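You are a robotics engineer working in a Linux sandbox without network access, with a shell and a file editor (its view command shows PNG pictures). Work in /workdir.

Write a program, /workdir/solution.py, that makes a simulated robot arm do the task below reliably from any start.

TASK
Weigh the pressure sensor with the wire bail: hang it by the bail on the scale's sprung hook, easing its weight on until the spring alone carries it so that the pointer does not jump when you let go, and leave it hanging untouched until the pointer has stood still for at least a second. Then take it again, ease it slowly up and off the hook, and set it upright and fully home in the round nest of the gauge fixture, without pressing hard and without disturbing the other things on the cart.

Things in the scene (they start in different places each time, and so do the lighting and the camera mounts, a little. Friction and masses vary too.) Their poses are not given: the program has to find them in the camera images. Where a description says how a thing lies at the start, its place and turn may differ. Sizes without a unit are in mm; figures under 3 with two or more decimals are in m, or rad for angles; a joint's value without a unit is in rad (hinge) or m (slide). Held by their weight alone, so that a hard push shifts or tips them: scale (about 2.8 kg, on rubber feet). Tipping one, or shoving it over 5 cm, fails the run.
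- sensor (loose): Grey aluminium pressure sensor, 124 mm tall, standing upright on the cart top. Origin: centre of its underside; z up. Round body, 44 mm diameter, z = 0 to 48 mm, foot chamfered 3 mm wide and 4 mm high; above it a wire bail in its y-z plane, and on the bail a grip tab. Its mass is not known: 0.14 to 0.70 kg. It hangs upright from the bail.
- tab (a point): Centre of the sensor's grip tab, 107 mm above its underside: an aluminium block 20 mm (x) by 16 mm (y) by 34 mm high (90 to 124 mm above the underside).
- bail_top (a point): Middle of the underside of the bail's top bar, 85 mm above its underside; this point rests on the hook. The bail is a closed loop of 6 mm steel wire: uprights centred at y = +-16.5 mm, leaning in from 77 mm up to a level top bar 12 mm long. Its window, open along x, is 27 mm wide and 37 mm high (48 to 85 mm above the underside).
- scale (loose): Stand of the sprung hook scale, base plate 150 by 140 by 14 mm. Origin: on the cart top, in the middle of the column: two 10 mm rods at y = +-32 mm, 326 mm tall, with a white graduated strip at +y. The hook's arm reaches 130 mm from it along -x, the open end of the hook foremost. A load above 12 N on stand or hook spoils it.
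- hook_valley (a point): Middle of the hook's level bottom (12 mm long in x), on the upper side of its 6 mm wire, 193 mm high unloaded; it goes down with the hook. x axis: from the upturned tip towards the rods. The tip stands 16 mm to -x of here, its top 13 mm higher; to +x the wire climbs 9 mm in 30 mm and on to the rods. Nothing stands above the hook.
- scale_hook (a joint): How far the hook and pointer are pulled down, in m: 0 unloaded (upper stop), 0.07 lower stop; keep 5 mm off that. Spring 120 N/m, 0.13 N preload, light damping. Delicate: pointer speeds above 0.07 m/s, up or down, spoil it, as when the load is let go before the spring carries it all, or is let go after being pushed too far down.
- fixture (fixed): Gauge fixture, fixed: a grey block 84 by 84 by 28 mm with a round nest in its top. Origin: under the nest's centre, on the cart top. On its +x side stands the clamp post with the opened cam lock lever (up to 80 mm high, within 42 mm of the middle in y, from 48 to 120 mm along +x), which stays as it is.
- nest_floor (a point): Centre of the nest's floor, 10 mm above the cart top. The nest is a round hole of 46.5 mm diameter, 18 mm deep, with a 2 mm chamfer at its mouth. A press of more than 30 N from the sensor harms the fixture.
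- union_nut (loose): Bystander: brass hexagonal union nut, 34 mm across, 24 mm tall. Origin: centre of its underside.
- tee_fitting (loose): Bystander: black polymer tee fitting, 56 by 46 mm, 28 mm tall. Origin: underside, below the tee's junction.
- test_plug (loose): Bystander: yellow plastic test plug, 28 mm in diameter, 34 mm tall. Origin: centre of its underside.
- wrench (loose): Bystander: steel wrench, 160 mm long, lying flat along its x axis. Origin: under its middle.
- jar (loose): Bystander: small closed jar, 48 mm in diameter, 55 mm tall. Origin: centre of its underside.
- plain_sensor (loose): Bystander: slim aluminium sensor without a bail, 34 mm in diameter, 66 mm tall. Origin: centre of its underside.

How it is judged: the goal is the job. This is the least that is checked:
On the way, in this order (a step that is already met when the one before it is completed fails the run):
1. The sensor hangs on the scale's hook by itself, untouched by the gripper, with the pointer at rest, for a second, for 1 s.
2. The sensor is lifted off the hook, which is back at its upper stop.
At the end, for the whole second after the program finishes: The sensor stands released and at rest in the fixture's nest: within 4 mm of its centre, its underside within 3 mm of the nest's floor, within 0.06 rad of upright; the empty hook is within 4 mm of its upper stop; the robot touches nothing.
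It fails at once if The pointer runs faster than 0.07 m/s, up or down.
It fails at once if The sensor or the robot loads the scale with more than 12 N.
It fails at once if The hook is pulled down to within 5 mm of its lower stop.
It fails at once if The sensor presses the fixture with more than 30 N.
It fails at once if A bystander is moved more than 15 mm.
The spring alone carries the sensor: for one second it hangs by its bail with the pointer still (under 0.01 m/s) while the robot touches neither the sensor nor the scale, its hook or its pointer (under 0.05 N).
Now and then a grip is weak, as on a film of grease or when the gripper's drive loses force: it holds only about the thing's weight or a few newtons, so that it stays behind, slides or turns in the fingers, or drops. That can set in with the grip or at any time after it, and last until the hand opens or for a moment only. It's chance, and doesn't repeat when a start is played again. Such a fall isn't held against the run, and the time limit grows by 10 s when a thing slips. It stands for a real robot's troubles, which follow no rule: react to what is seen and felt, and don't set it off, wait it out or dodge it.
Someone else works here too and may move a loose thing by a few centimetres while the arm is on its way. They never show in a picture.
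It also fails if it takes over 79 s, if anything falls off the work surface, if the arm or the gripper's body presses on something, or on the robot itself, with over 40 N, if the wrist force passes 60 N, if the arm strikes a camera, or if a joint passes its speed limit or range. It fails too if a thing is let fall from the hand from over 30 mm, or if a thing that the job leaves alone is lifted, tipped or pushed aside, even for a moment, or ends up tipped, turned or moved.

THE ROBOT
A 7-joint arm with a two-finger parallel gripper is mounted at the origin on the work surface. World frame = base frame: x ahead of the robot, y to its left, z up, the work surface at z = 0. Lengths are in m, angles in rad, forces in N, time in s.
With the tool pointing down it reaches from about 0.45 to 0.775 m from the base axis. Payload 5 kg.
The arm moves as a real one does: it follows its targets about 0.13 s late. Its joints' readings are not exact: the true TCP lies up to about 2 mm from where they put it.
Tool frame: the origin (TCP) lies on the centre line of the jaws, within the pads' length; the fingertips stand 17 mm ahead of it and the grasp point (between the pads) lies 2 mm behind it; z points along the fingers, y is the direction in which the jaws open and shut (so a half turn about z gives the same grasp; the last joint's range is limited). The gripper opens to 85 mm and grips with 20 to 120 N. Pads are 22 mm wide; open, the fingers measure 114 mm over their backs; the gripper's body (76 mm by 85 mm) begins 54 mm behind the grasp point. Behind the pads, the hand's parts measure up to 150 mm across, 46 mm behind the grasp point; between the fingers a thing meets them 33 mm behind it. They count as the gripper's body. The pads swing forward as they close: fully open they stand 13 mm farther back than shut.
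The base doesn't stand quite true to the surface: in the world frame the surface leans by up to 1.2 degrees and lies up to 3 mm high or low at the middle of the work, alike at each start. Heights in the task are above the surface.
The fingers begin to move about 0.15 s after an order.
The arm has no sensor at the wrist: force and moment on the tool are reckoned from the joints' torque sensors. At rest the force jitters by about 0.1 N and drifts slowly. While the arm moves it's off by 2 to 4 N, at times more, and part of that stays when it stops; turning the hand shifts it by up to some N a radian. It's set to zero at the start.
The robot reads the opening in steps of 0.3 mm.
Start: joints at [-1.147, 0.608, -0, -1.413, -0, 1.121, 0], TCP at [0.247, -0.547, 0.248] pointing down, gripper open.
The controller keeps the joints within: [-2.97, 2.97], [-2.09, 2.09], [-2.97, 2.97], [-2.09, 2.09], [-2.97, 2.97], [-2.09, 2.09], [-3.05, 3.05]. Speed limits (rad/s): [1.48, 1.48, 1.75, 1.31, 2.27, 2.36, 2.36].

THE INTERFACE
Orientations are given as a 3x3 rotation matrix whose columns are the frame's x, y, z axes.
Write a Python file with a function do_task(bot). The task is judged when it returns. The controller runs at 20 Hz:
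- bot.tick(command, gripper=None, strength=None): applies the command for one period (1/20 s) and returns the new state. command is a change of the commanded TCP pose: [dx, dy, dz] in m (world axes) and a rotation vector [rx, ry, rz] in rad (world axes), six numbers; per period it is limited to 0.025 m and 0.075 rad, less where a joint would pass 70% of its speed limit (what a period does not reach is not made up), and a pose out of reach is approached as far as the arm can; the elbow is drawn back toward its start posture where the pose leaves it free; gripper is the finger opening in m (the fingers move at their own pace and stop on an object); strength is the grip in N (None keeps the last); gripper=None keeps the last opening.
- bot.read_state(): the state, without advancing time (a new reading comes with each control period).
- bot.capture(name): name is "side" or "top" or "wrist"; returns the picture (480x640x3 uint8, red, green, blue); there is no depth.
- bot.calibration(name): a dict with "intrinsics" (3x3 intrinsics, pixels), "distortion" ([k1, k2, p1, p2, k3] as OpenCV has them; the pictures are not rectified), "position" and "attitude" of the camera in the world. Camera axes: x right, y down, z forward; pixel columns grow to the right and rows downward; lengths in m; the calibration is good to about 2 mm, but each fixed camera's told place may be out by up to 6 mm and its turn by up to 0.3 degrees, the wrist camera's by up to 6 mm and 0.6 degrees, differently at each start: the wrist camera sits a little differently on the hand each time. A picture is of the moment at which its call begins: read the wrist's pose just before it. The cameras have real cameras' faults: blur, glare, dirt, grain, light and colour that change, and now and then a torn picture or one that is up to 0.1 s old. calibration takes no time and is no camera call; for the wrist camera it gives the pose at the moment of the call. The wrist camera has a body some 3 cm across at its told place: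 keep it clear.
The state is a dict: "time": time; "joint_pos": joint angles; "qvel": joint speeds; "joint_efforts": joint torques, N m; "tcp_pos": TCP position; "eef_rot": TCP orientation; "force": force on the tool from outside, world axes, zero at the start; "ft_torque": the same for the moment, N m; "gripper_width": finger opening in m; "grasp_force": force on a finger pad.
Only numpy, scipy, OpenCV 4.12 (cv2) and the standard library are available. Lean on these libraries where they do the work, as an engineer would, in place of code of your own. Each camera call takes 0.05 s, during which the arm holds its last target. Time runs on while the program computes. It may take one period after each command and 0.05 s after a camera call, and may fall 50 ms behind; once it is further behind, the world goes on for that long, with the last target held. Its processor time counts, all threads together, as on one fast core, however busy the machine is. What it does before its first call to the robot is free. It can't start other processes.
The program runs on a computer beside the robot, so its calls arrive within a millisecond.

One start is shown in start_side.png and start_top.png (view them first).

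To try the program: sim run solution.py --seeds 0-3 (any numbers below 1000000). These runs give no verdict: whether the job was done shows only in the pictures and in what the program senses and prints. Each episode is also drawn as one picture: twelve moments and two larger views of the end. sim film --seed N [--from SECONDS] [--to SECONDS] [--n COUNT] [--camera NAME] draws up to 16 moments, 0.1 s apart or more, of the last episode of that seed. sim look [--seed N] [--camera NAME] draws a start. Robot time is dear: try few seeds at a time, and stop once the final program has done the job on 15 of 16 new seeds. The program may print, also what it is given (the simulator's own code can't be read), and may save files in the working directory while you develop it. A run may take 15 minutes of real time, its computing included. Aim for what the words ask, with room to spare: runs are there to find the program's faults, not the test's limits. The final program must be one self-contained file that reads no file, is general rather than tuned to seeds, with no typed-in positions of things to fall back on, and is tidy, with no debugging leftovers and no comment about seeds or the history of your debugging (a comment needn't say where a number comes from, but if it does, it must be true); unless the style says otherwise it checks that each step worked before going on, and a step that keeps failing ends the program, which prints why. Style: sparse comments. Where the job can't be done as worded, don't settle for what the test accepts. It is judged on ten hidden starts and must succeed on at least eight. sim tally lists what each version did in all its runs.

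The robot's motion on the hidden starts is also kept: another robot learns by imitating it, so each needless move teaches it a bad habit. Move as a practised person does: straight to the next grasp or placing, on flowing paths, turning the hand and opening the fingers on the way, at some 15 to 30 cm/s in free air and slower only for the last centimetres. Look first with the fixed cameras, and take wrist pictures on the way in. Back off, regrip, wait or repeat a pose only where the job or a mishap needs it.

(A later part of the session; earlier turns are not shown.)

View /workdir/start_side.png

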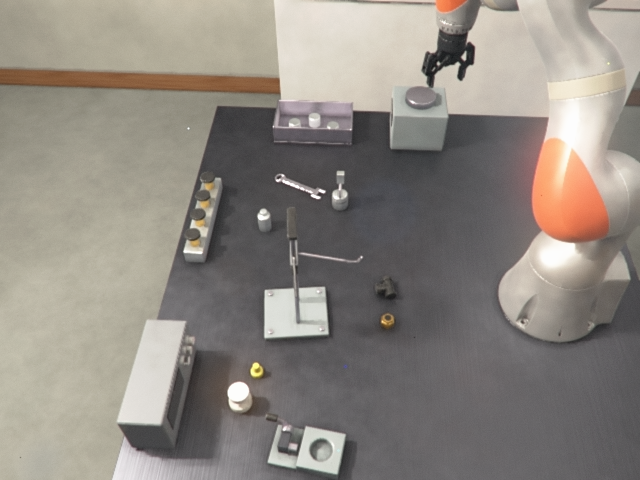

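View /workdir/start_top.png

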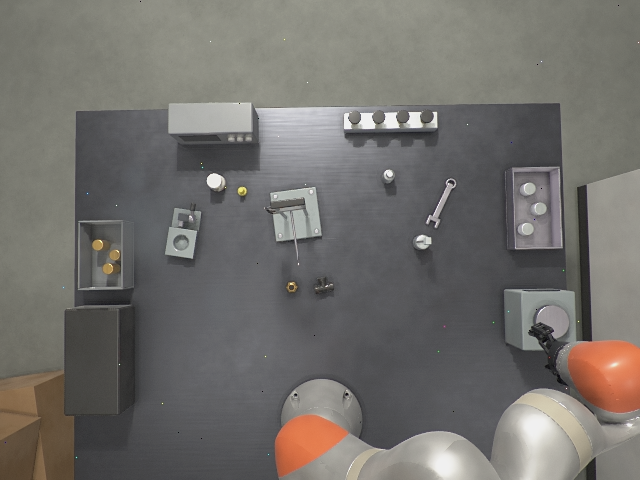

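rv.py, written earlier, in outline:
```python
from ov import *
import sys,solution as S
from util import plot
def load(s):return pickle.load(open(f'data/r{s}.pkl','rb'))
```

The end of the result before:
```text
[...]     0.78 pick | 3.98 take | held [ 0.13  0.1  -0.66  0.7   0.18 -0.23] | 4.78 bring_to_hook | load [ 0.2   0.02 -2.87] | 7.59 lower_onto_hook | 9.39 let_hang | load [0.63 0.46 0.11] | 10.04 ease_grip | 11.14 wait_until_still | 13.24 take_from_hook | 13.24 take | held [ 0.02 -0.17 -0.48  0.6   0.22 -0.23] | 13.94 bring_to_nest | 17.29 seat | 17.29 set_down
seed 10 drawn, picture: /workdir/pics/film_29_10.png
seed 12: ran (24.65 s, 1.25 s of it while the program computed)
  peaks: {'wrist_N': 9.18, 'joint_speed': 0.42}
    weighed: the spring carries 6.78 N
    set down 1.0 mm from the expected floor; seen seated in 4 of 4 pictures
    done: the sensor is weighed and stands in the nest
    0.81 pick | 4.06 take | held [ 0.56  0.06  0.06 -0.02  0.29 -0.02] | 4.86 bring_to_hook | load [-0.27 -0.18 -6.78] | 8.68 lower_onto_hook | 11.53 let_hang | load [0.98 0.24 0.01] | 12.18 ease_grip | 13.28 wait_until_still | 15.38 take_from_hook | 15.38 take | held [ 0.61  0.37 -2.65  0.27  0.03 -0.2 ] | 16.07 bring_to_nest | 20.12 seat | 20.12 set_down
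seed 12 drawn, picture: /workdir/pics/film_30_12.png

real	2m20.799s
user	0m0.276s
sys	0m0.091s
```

```bash
cd /workdir; python3 rv.py 8 5 30 6 7.5 8.2 8.6 8.9 10.2 15.5 16 17 | cut -c1-150
```

View /workdir/z.png

View /workdir/pl.png

```text
5.03 [483.7 255.7 123.1] SENSOR [484.4 256.9 107. ] 1.417 s0.44 1
5.93 [484.4 256.9 110.1] held 0.49 [ 1.2  0.7  0.   0.   0.8 -0.3]
6.13 [484.  256.7 111.6] held 0.49 [ 1.2  0.7  0.1  0.1  0.9 -0.4] SCALE_FRONT [538.5  35.2 193. ] 0.236 s0.00 0
6.33 [484.  256.7 127.9] held 0.49 [ 1.2  0.7  0.2  0.1  0.8 -0.4] SCALE_FRONT [538.5  35.2 193. ] 0.236 s0.44 0
6.63 [484.2 255.8 180.7] held 0.49 [ 1.2  0.8  0.3  0.   0.8 -0.4] SCALE_FRONT [538.5  35.2 193. ] 0.236 s0.34 0
6.93 [481.7 236.4 207.6] held 0.50 [ 1.2  0.7 -0.2  0.1  0.6 -0.4] SCALE_FRONT [538.5  35.2 193. ] 0.236 s0.17 0
7.13 [479.7 220.  212.2] held 0.51 [ 1.2  0.7 -0.6  0.   0.6 -0.4] SCALE_FRONT [538.5  35.2 193. ] 0.236 s0.00 0
7.33 [477.8 204.2 215.7] held 0.49 [ 1.2  0.8 -0.6 -0.   0.6 -0.4] SCALE_FRONT [538.5  35.2 193. ] 0.236 s0.00 0
7.53 [475.9 188.6 219. ] held 0.45 [ 1.2  0.8 -0.9  0.   0.5 -0.4] SCALE_FRONT [538.5  35.2 193. ] 0.236 s0.16 0
7.73 [474.  173.  222.2] held 0.42 [ 1.2  0.7 -1.   0.   0.6 -0.4] SCALE_FRONT [538.5  35.2 193. ] 0.236 s0.25 0
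7.93 [472.2 157.6 225.3] held 0.41 [ 1.2  0.7 -0.9 -0.   0.6 -0.4] SCALE_FRONT [538.5  35.2 193. ] 0.236 s0.31 0
8.13 [470.3 142.2 228.3] held 0.44 [ 1.2  0.5 -3.2  0.   0.2 -0.4] SCALE_FRONT [538.5  35.2 193. ] 0.236 s0.22 0
8.33 [468.5 127.  231.4] held 0.39 [ 1.2  0.5 -2.4 -0.   0.3 -0.4] SCALE_FRONT [538.5  35.2 193. ] 0.236 s0.41 0
8.53 [466.6 111.8 234.1] held 0.43 [ 1.2  0.2 -3.8  0.1  0.3 -0.4] SCALE_FRONT [537.2  39.6 193. ] 0.152 s0.35 0
8.78 [466.9  93.  236. ] held 0.46 [ 1.2  0.2 -4.3  0.1  0.3 -0.4] SCALE_FRONT [537.5  38.  193. ] 0.231 s0.43 0
8.94 [469.9  78.4 236.4] held 0.48 [ 1.2  0.2 -4.4  0.1  0.2 -0.4]
10.19 [419.4 144.5 143.8] held 0.46 [ 1.2  0.2 -4.7  0.1  0.3 -0.4]
11.79 [419.3 144.8 109.8]
12.05 [419.3 144.8 109.9] SENSOR [418.9 144.3 107. ] 0.227 s0.42 0
12.25 [419.3 144.4 109.9] SENSOR [419.  144.3 107. ] 0.232 s0.45 1
12.45 [419.2 144.2 110. ] SENSOR [419.  144.4 107. ] 0.226 s0.46 1
12.65 [419.1 144.3 110. ] SENSOR [419.  144.4 107. ] 0.230 s0.44 1
13.50 [419.  144.4 110.1] held 0.45 [-0.7  0.6  0.1 -0.1 -0.1  0.2]
13.70 [418.8 144.3 111.7] held 0.44 [-0.7  0.6  0.  -0.1 -0.2  0.2] SCALE_FRONT [537.5  38.  193. ] 0.231 s0.00 0
13.90 [418.8 144.2 128. ] held 0.42 [-0.7  0.5  0.3 -0.1 -0.4  0.2] SCALE_FRONT [537.5  38.  193. ] 0.231 s0.00 0
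14.10 [419.  144.2 161.3] held 0.43 [-0.7  0.5  0.  -0.1 -0.3  0.3] SCALE_FRONT [537.5  38.  193. ] 0.231 s0.00 0
14.30 [426.1 136.7 198.2] held 0.41 [-0.7  0.4 -0.  -0.1 -0.5  0.3] SCALE_FRONT [537.5  38.  193. ] 0.231 s0.00 0
14.50 [449.3 109.5 224.4] held 0.40 [-0.7  0.4 -0.2 -0.1 -0.6  0.3] SCALE_FRONT [537.5  38.  193. ] 0.231 s0.00 0
14.70 [466.   83.1 235.2] held 0.41 [-0.7  0.5 -0.2 -0.  -0.6  0.3] SCALE_FRONT [537.5  38.  193. ] 0.231 s0.41 0
14.96 [478.3  57.1 238.6] held 0.43 [-0.7  0.5 -0.1 -0.  -0.5  0.3] SCALE_FRONT [537.5  38.  193. ] 0.231 s0.40 0
15.21 [487.7  34.2 239.4] held 0.43 [-0.7  0.5 -0.1  0.  -0.6  0.3] SCALE_FRONT [537.5  38.  193. ] 0.231 s0.36 0
15.37 [490.2  28.1 239.6] held 0.47 [-0.7  0.5 -0.2  0.  -0.5  0.3] SCALE_FRONT [537.5  38.  193. ] 0.231 s0.33 0
15.47 [490.4  27.6 239.6] held 0.47 [-0.7  0.5 -0.2  0.1 -0.6  0.3] SCALE_FRONT [537.5  38.  193. ] 0.231 s0.33 0
15.58 [490.4  27.5 239.7] held 0.47 [-0.7  0.6 -0.2  0.1 -0.6  0.3] SCALE_FRONT [537.5  38.  193. ] 0.231 s0.32 0
15.69 [490.4  27.4 239.7] held 0.47 [-0.7  0.5 -0.2  0.1 -0.6  0.3] SCALE_FRONT [537.5  38.  193. ] 0.231 s0.32 0
15.79 [490.4  27.5 239.7] held 0.47 [-0.7  0.5 -0.2  0.1 -0.6  0.3] SCALE_FRONT [537.5  38.  193. ] 0.231 s0.30 0
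15.89 [490.4  27.4 239.7] held 0.49 [-0.7  0.6 -0.3  0.1 -0.6  0.3] SCALE_FRONT [537.5  38.  193. ] 0.231 s0.30 0
16.30 [490.3  25.9 239.7] held 0.49 [-0.7  0.6 -0.2  0.1 -0.6  0.3] SCALE_FRONT [537.   33.2 193. ] 0.236 s0.07 0
16.46 [490.   22.8 239.6] held 0.50 [-0.7  0.6 -0.2  0.2 -0.6  0.3] SCALE_FRONT [537.   33.2 193. ] 0.236 s0.07 0
16.56 [490.   22.6 239.6] held 0.48 [-0.7  0.6 -0.2  0.2 -0.7  0.3] SCALE_FRONT [537.   33.2 193. ] 0.236 s0.05 0
16.67 [490.   22.5 239.6] held 0.50 [-0.7  0.6 -0.2  0.2 -0.6  0.3] SCALE_FRONT [537.   33.2 193. ] 0.236 s0.07 0
16.77 [490.   22.5 239.6] held 0.49 [-0.7  0.6 -0.2  0.2 -0.6  0.4] SCALE_FRONT [537.   33.2 193. ] 0.236 s0.04 0
16.87 [490.   22.5 239.6] held 0.50 [-0.7  0.6 -0.2  0.2 -0.6  0.4] SCALE_FRONT [537.   33.2 193. ] 0.236 s0.06 0
16.98 [490.   22.5 239.6] held 0.50 [-0.7  0.6 -0.2  0.2 -0.6  0.4] SCALE_FRONT [537.   33.2 193. ] 0.236 s0.06 0
```

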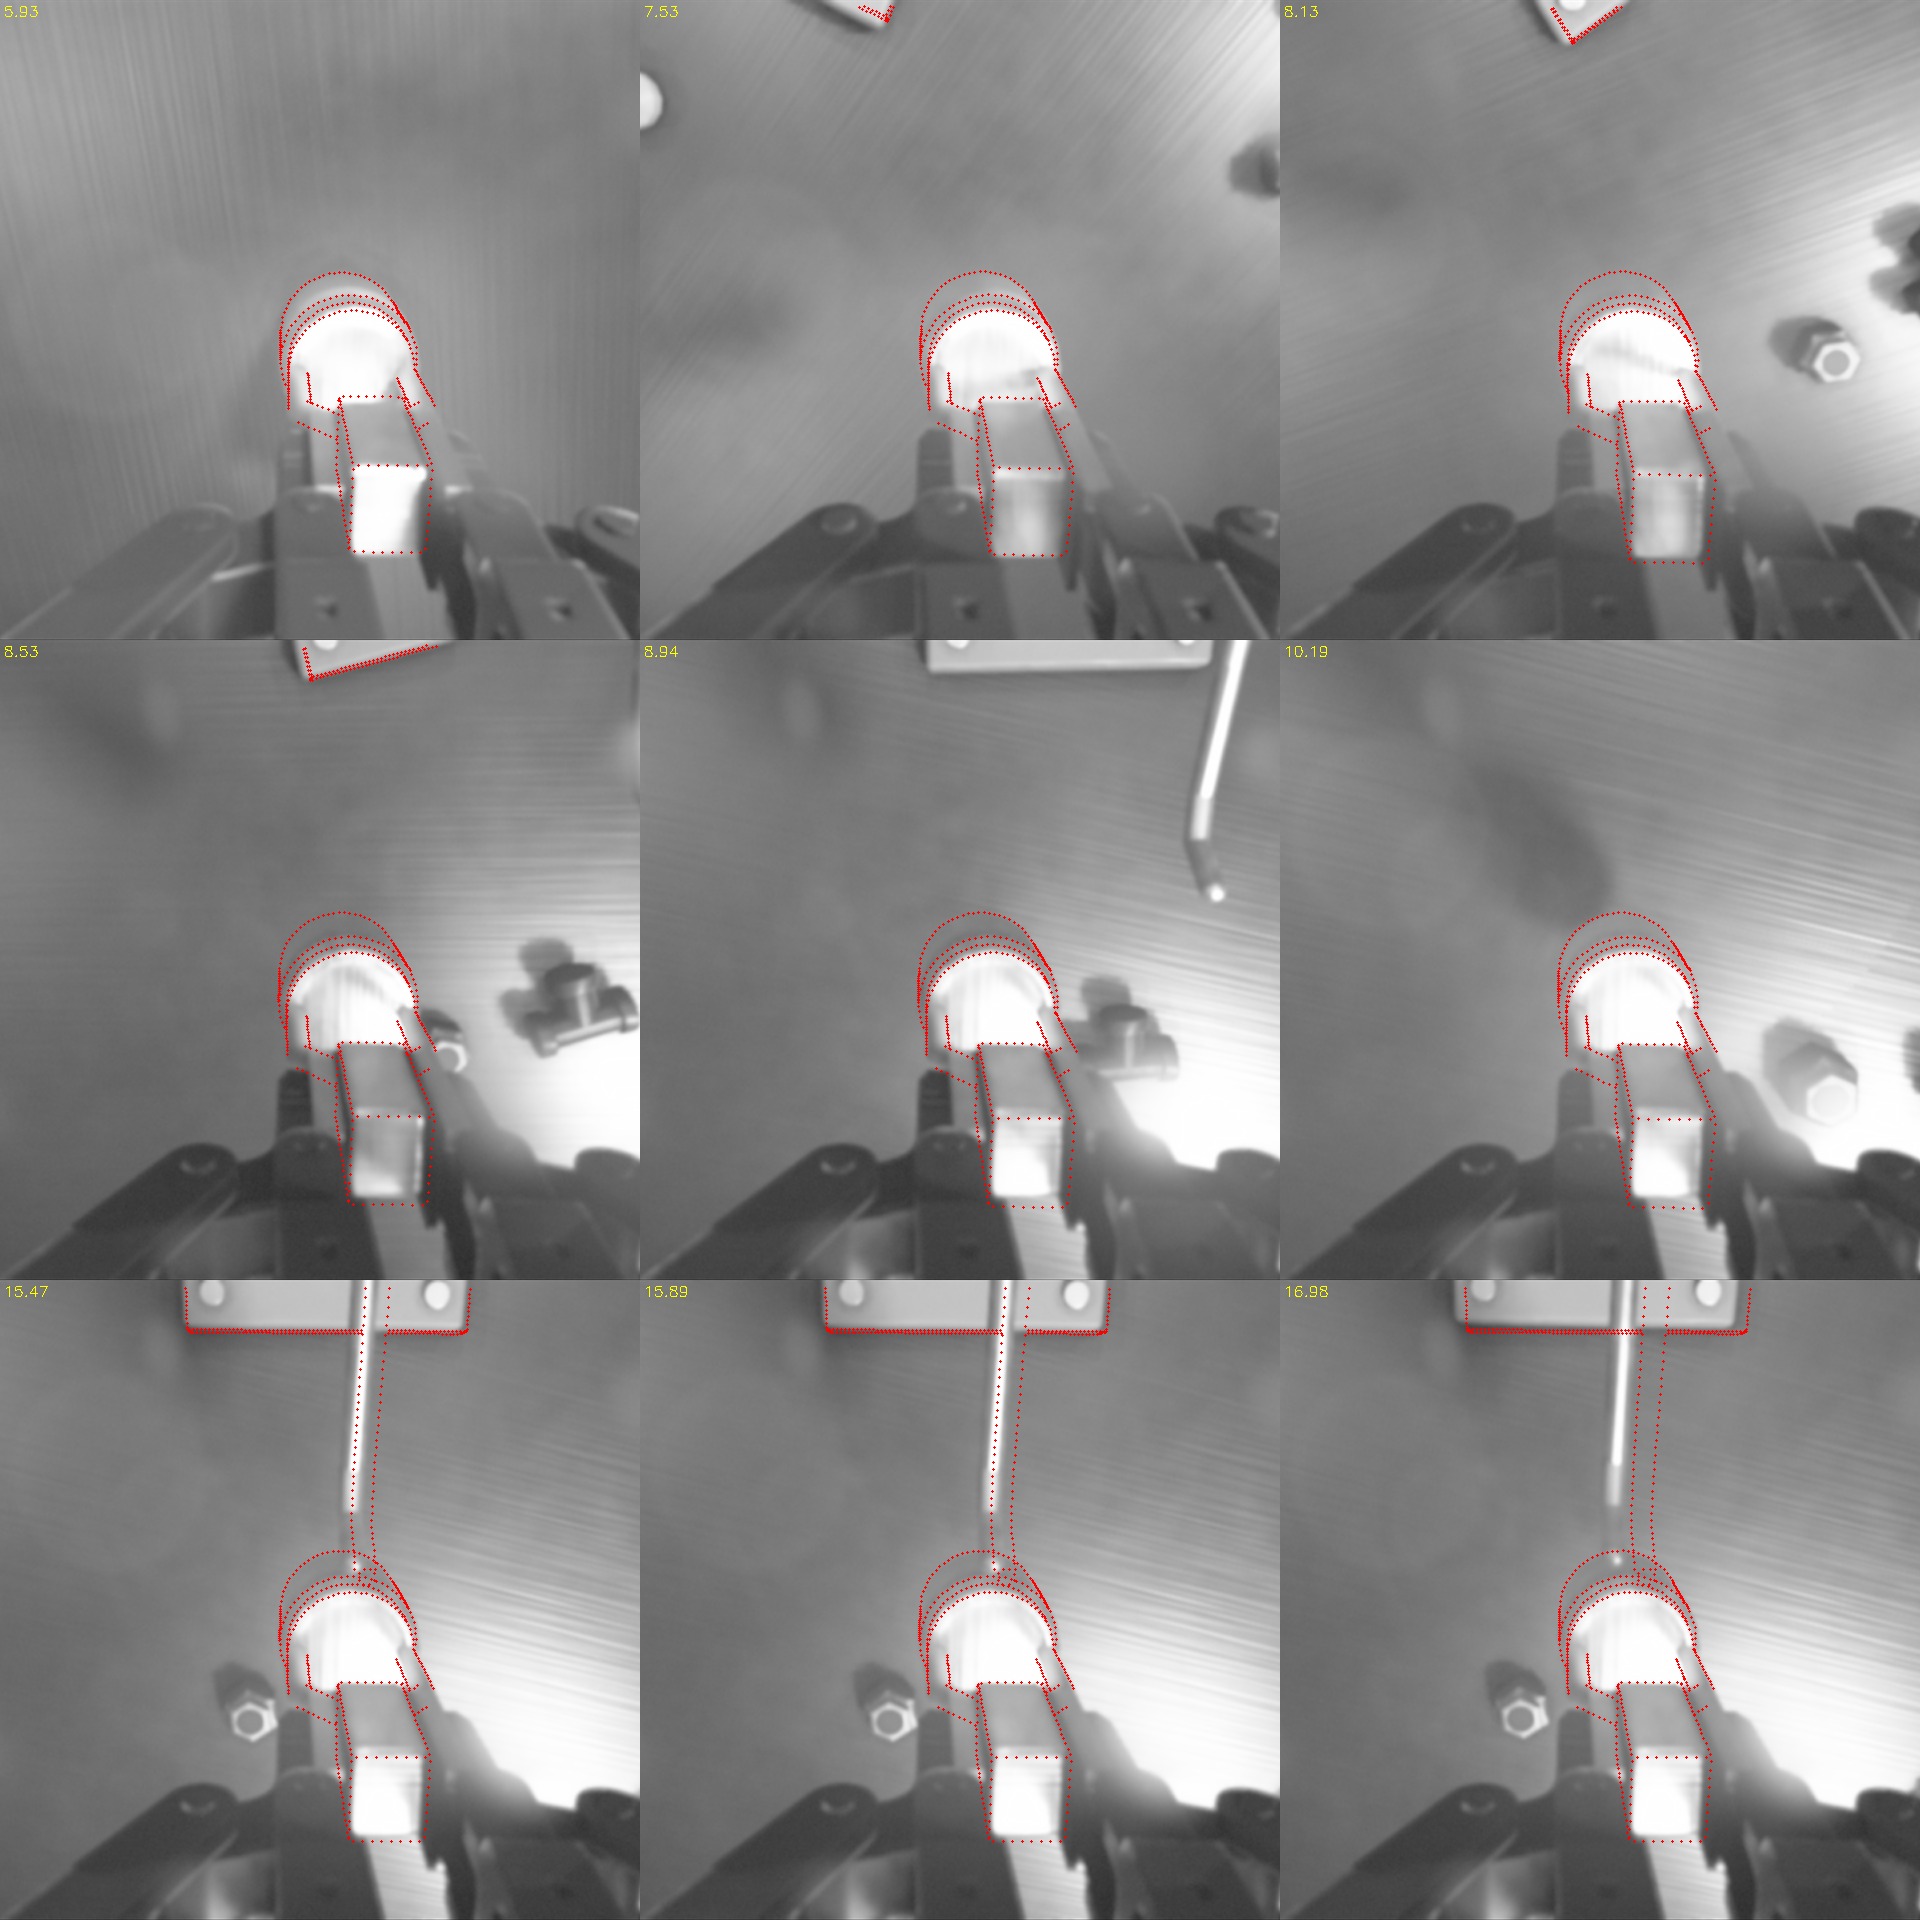

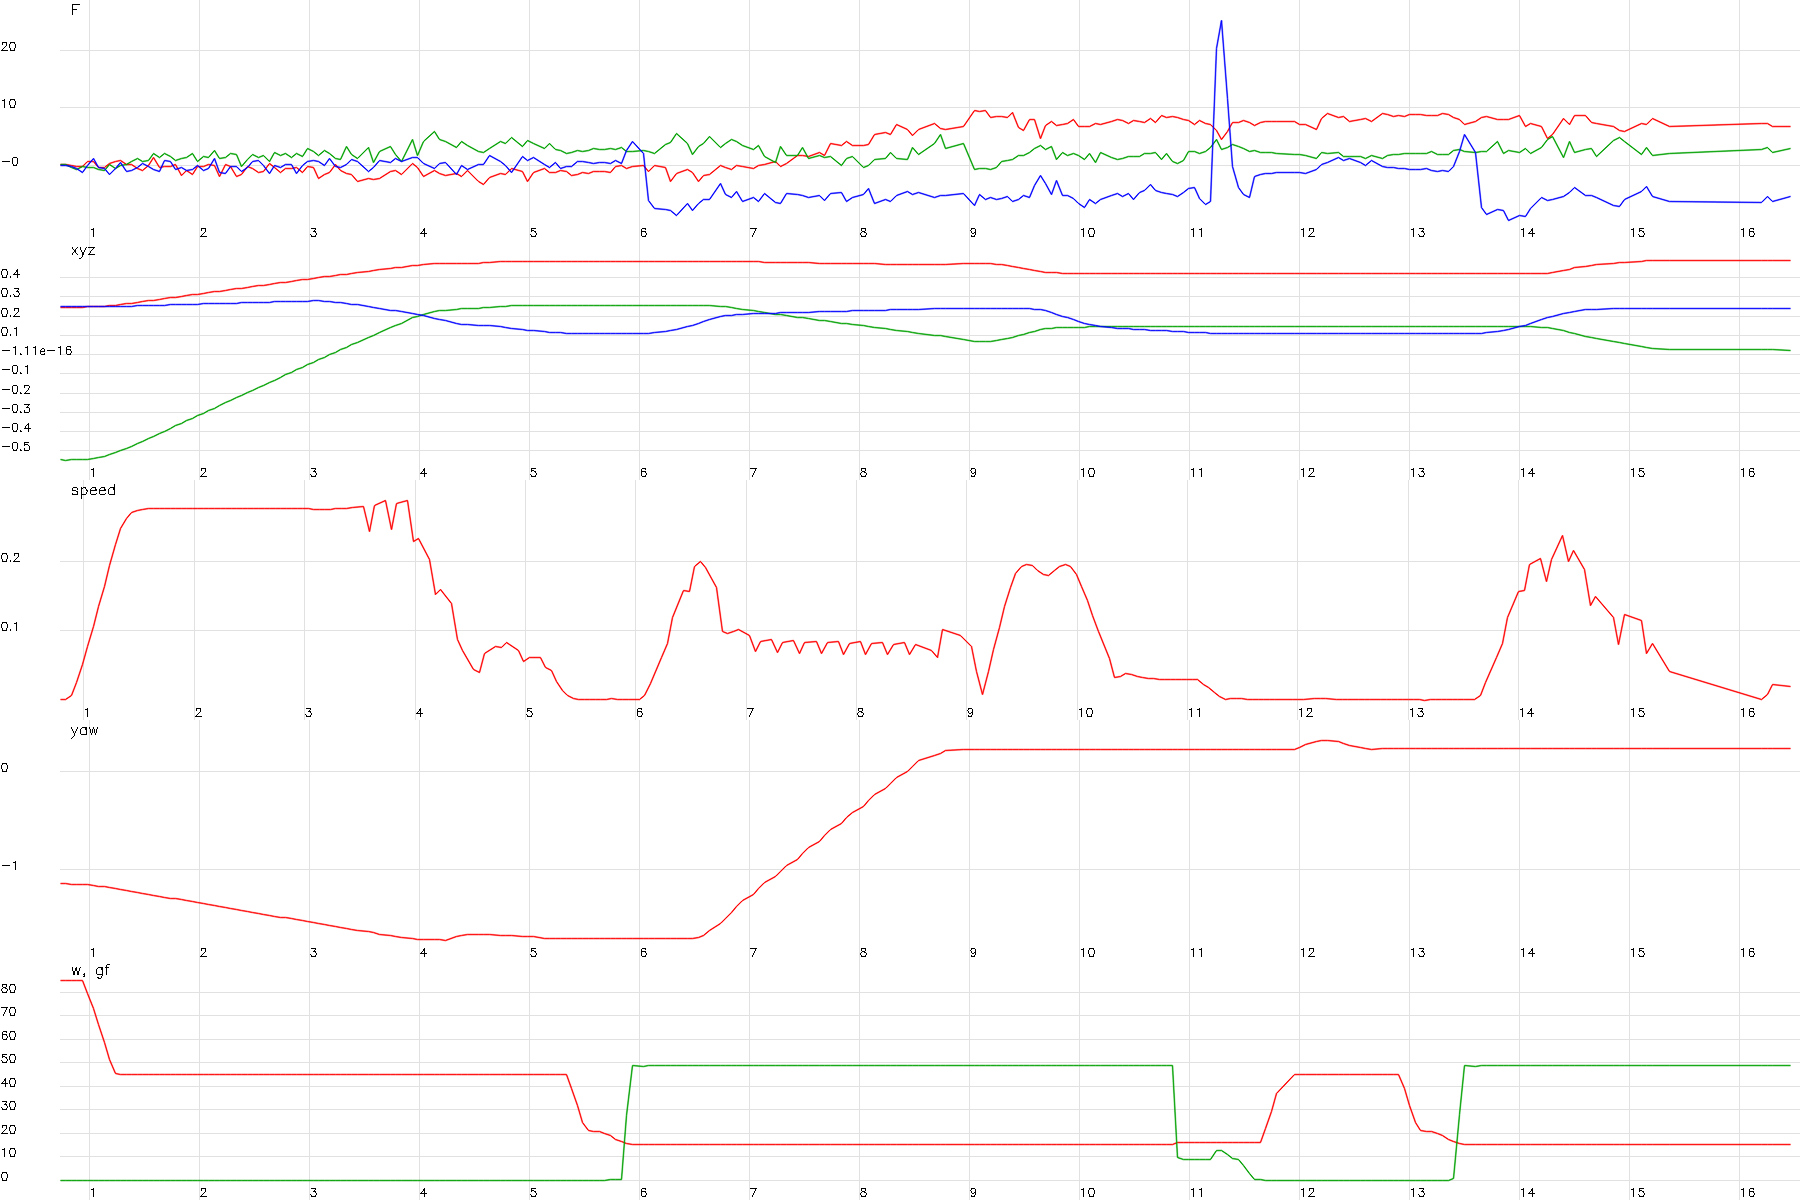

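```bash
cd /workdir; cat > t6.py <<'E'
from rv import *
import time
np.set_printoptions(precision=2)
rng=np.random.default_rng(0)
def prep(p):
    v=view(p);v.hide(S.finger_parts(p['st']['gripper_width']),p['hand'])
    if 'hT' in p:v.hide(S.SENSOR.parts,p['hand']@p['hT'])
    return v
for s in sys.argv[1:]:
  L,P,E,X=load(s);Q=[p for p in P if p.get('thing')=='SCALE_FRONT'];T=Q[-1]['T'];o=[]
  for p in Q[-1:]+Q[-12:-11]:
    v=prep(p);F=v.fit(S.SCALE_FRONT,T,S.ON_CART,(8,5,3,2,1),p['key']);o.append('| n%d s%.2f:'%(len(v.trace(S.SCALE_FRONT,F)[0]),v.support(S.SCALE_FRONT,F)))
    for k in range(4):
      t=time.process_time();sc,G=S.search([v],S.SCALE_FRONT,yaw_of(T)+rng.uniform(-.1,.1)+np.arange(-3,4)*.08,T[:2,3]+rng.uniform(-.03,.03,2),.07,.002,1)
      d=(apply(G,p['key'])-apply(F,p['key']))@F[:3,:3]*1e3;o.append('%.2f(%.1f,%.1f)'%(sc,d[0],d[1]))
  print(s,*o,'%.3fs'%(time.process_time()-t))
E
cat > t7.py <<'E'
from rv import *
BODY=S.Shape([np.r_[S.ring(19,0),S.ring(22,4),S.ring(22,38)],np.r_[S.ring(19.5,38),S.ring(19.5,47)]],step=2.)
for s in sys.argv[1:]:
  L,P,E,X=load(s);o=[];tk=[float(e.split()[0]) for e in E if e.endswith(' take')];ref=None
  for p in P:
    if 'hT' not in p:continue
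    v=view(p);v.hide(S.finger_parts(p['st']['gripper_width']),p['hand'])
    if tk and p['st']['time']>tk[0]:tk.pop(0);ref=p['hT'];o.append('|');first=True
    v.hide(S.SENSOR.parts[2:],p['hand']@ref)
    T=v.fit(BODY,p['hand']@ref,(.005,.001,1e-5,1e-5,1e-5,1e-5),(4,2.5,1.5,1));d=(inv(p['hand']@ref)@T)[:3,3]*1e3
    if first:d0=d;first=False
    o.append((d[0]-d0[0],v.support(BODY,T)))
  a=np.array([x for x in o if x!='|']);print(s,'dx',a[:,0].min().round(2),a[:,0].max().round(2),'support',a[:,1].min().round(2),a[:,1].max().round(2))
E
export OMP_NUM_THREADS=1; A="0 1 2 3 4 5 6 8 9 10 11 12"; python3 t6.py $A; python3 t7.py $A
```

```text
0 | n234 s0.54: 0.24(17.2,-0.3) 0.18(16.7,-0.6) 0.12(17.3,-2.8) 0.18(16.4,-0.4) | n233 s0.57: 0.24(17.1,-0.3) 0.18(17.5,-0.7) 0.19(17.0,-1.0) 0.18(20.1,-0.9) 0.050s
1 | n233 s0.52: 0.16(23.4,0.2) 0.13(27.1,0.8) 0.09(27.1,1.0) 0.40(27.1,-0.0) | n231 s0.51: 0.18(17.4,2.4) 0.14(18.0,3.0) 0.34(27.4,0.5) 0.16(17.7,0.2) 0.048s
2 | n236 s0.57: 0.28(16.1,1.7) 0.12(14.3,1.7) 0.23(18.9,1.3) 0.21(22.5,1.4) | n236 s0.58: 0.27(16.2,1.2) 0.21(17.4,0.6) 0.14(15.5,-1.6) 0.16(17.0,-0.9) 0.049s
3 | n225 s0.55: 0.14(16.4,0.1) 0.14(16.5,-2.2) 0.10(20.2,0.2) 0.21(16.4,0.2) | n225 s0.57: 0.10(17.7,-1.9) 0.11(17.8,0.5) 0.32(20.9,0.2) 0.14(19.0,0.2) 0.048s
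4 | n230 s0.60: 0.45(26.3,-0.1) 0.11(-31.6,50.2) 0.39(31.4,-0.8) 0.47(26.5,-0.2) | n228 s0.60: 0.09(27.2,-1.2) 0.44(26.8,-0.2) 0.12(23.1,-0.4) 0.02(-34.6,44.6) 0.047s
5 | n224 s0.49: 0.20(15.9,1.2) 0.17(15.6,1.4) 0.14(16.0,3.2) 0.23(16.0,1.7) | n225 s0.49: 0.16(16.0,3.2) 0.23(15.9,1.7) 0.21(14.3,0.7) 0.21(17.4,1.7) 0.045s
6 | n229 s0.46: 0.17(17.3,-0.6) 0.14(17.3,-0.5) 0.17(17.3,-0.6) 0.27(28.4,-1.3) | n232 s0.48: 0.19(15.8,-0.6) 0.19(17.3,-0.4) 0.13(16.9,-0.5) 0.20(17.1,-0.4) 0.050s
8 | n226 s0.40: 0.11(17.5,2.7) 0.11(13.9,2.7) 0.15(17.1,5.2) 0.13(16.6,2.2) | n230 s0.38: 0.18(16.6,4.9) 0.17(17.3,5.1) 0.17(17.3,5.0) 0.14(17.1,2.4) 0.049s
9 | n229 s0.60: 0.27(14.7,1.6) 0.26(16.2,1.6) 0.26(14.6,1.8) 0.22(16.6,2.0) | n230 s0.60: 0.20(15.2,2.5) 0.18(12.8,-0.7) 0.20(14.7,2.5) 0.24(14.9,1.2) 0.050s
10 | n238 s0.55: 0.18(16.4,-0.1) 0.18(16.9,-0.1) 0.13(16.7,2.8) 0.21(16.8,2.3) | n235 s0.55: 0.14(17.9,1.6) 0.13(16.9,2.7) 0.13(16.6,2.8) 0.18(17.1,-0.2) 0.051s
11 | n241 s0.56: 0.45(39.6,-1.2) 0.20(31.7,1.2) 0.43(41.8,-1.3) 0.16(33.1,-2.3) | n243 s0.55: 0.18(29.3,-1.0) 0.15(31.7,-4.2) 0.18(32.9,-3.7) 0.18(32.4,-3.3) 0.047s
12 | n226 s0.56: 0.17(15.4,-2.1) 0.16(15.6,-1.8) 0.19(15.6,1.4) 0.21(15.6,-0.6) | n224 s0.55: 0.15(15.2,-1.9) 0.20(15.5,-0.3) 0.17(16.3,-0.9) 0.18(13.1,-1.4) 0.048s
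0 dx -0.07 0.29 support 0.3 0.56
1 dx -0.12 0.22 support 0.35 0.48
2 dx -0.03 0.33 support 0.37 0.53
3 dx -0.36 0.49 support 0.36 0.51
4 dx -0.76 0.4 support 0.41 0.57
5 dx -0.14 0.51 support 0.29 0.51
6 dx -0.25 0.24 support 0.32 0.57
8 dx -0.24 0.43 support 0.38 0.56
9 dx -0.02 0.4 support 0.32 0.53
10 dx -0.24 0.17 support 0.32 0.51
11 dx -1.65 0.4 support 0.41 0.58
12 dx -0.23 0.18 support 0.33 0.53
```

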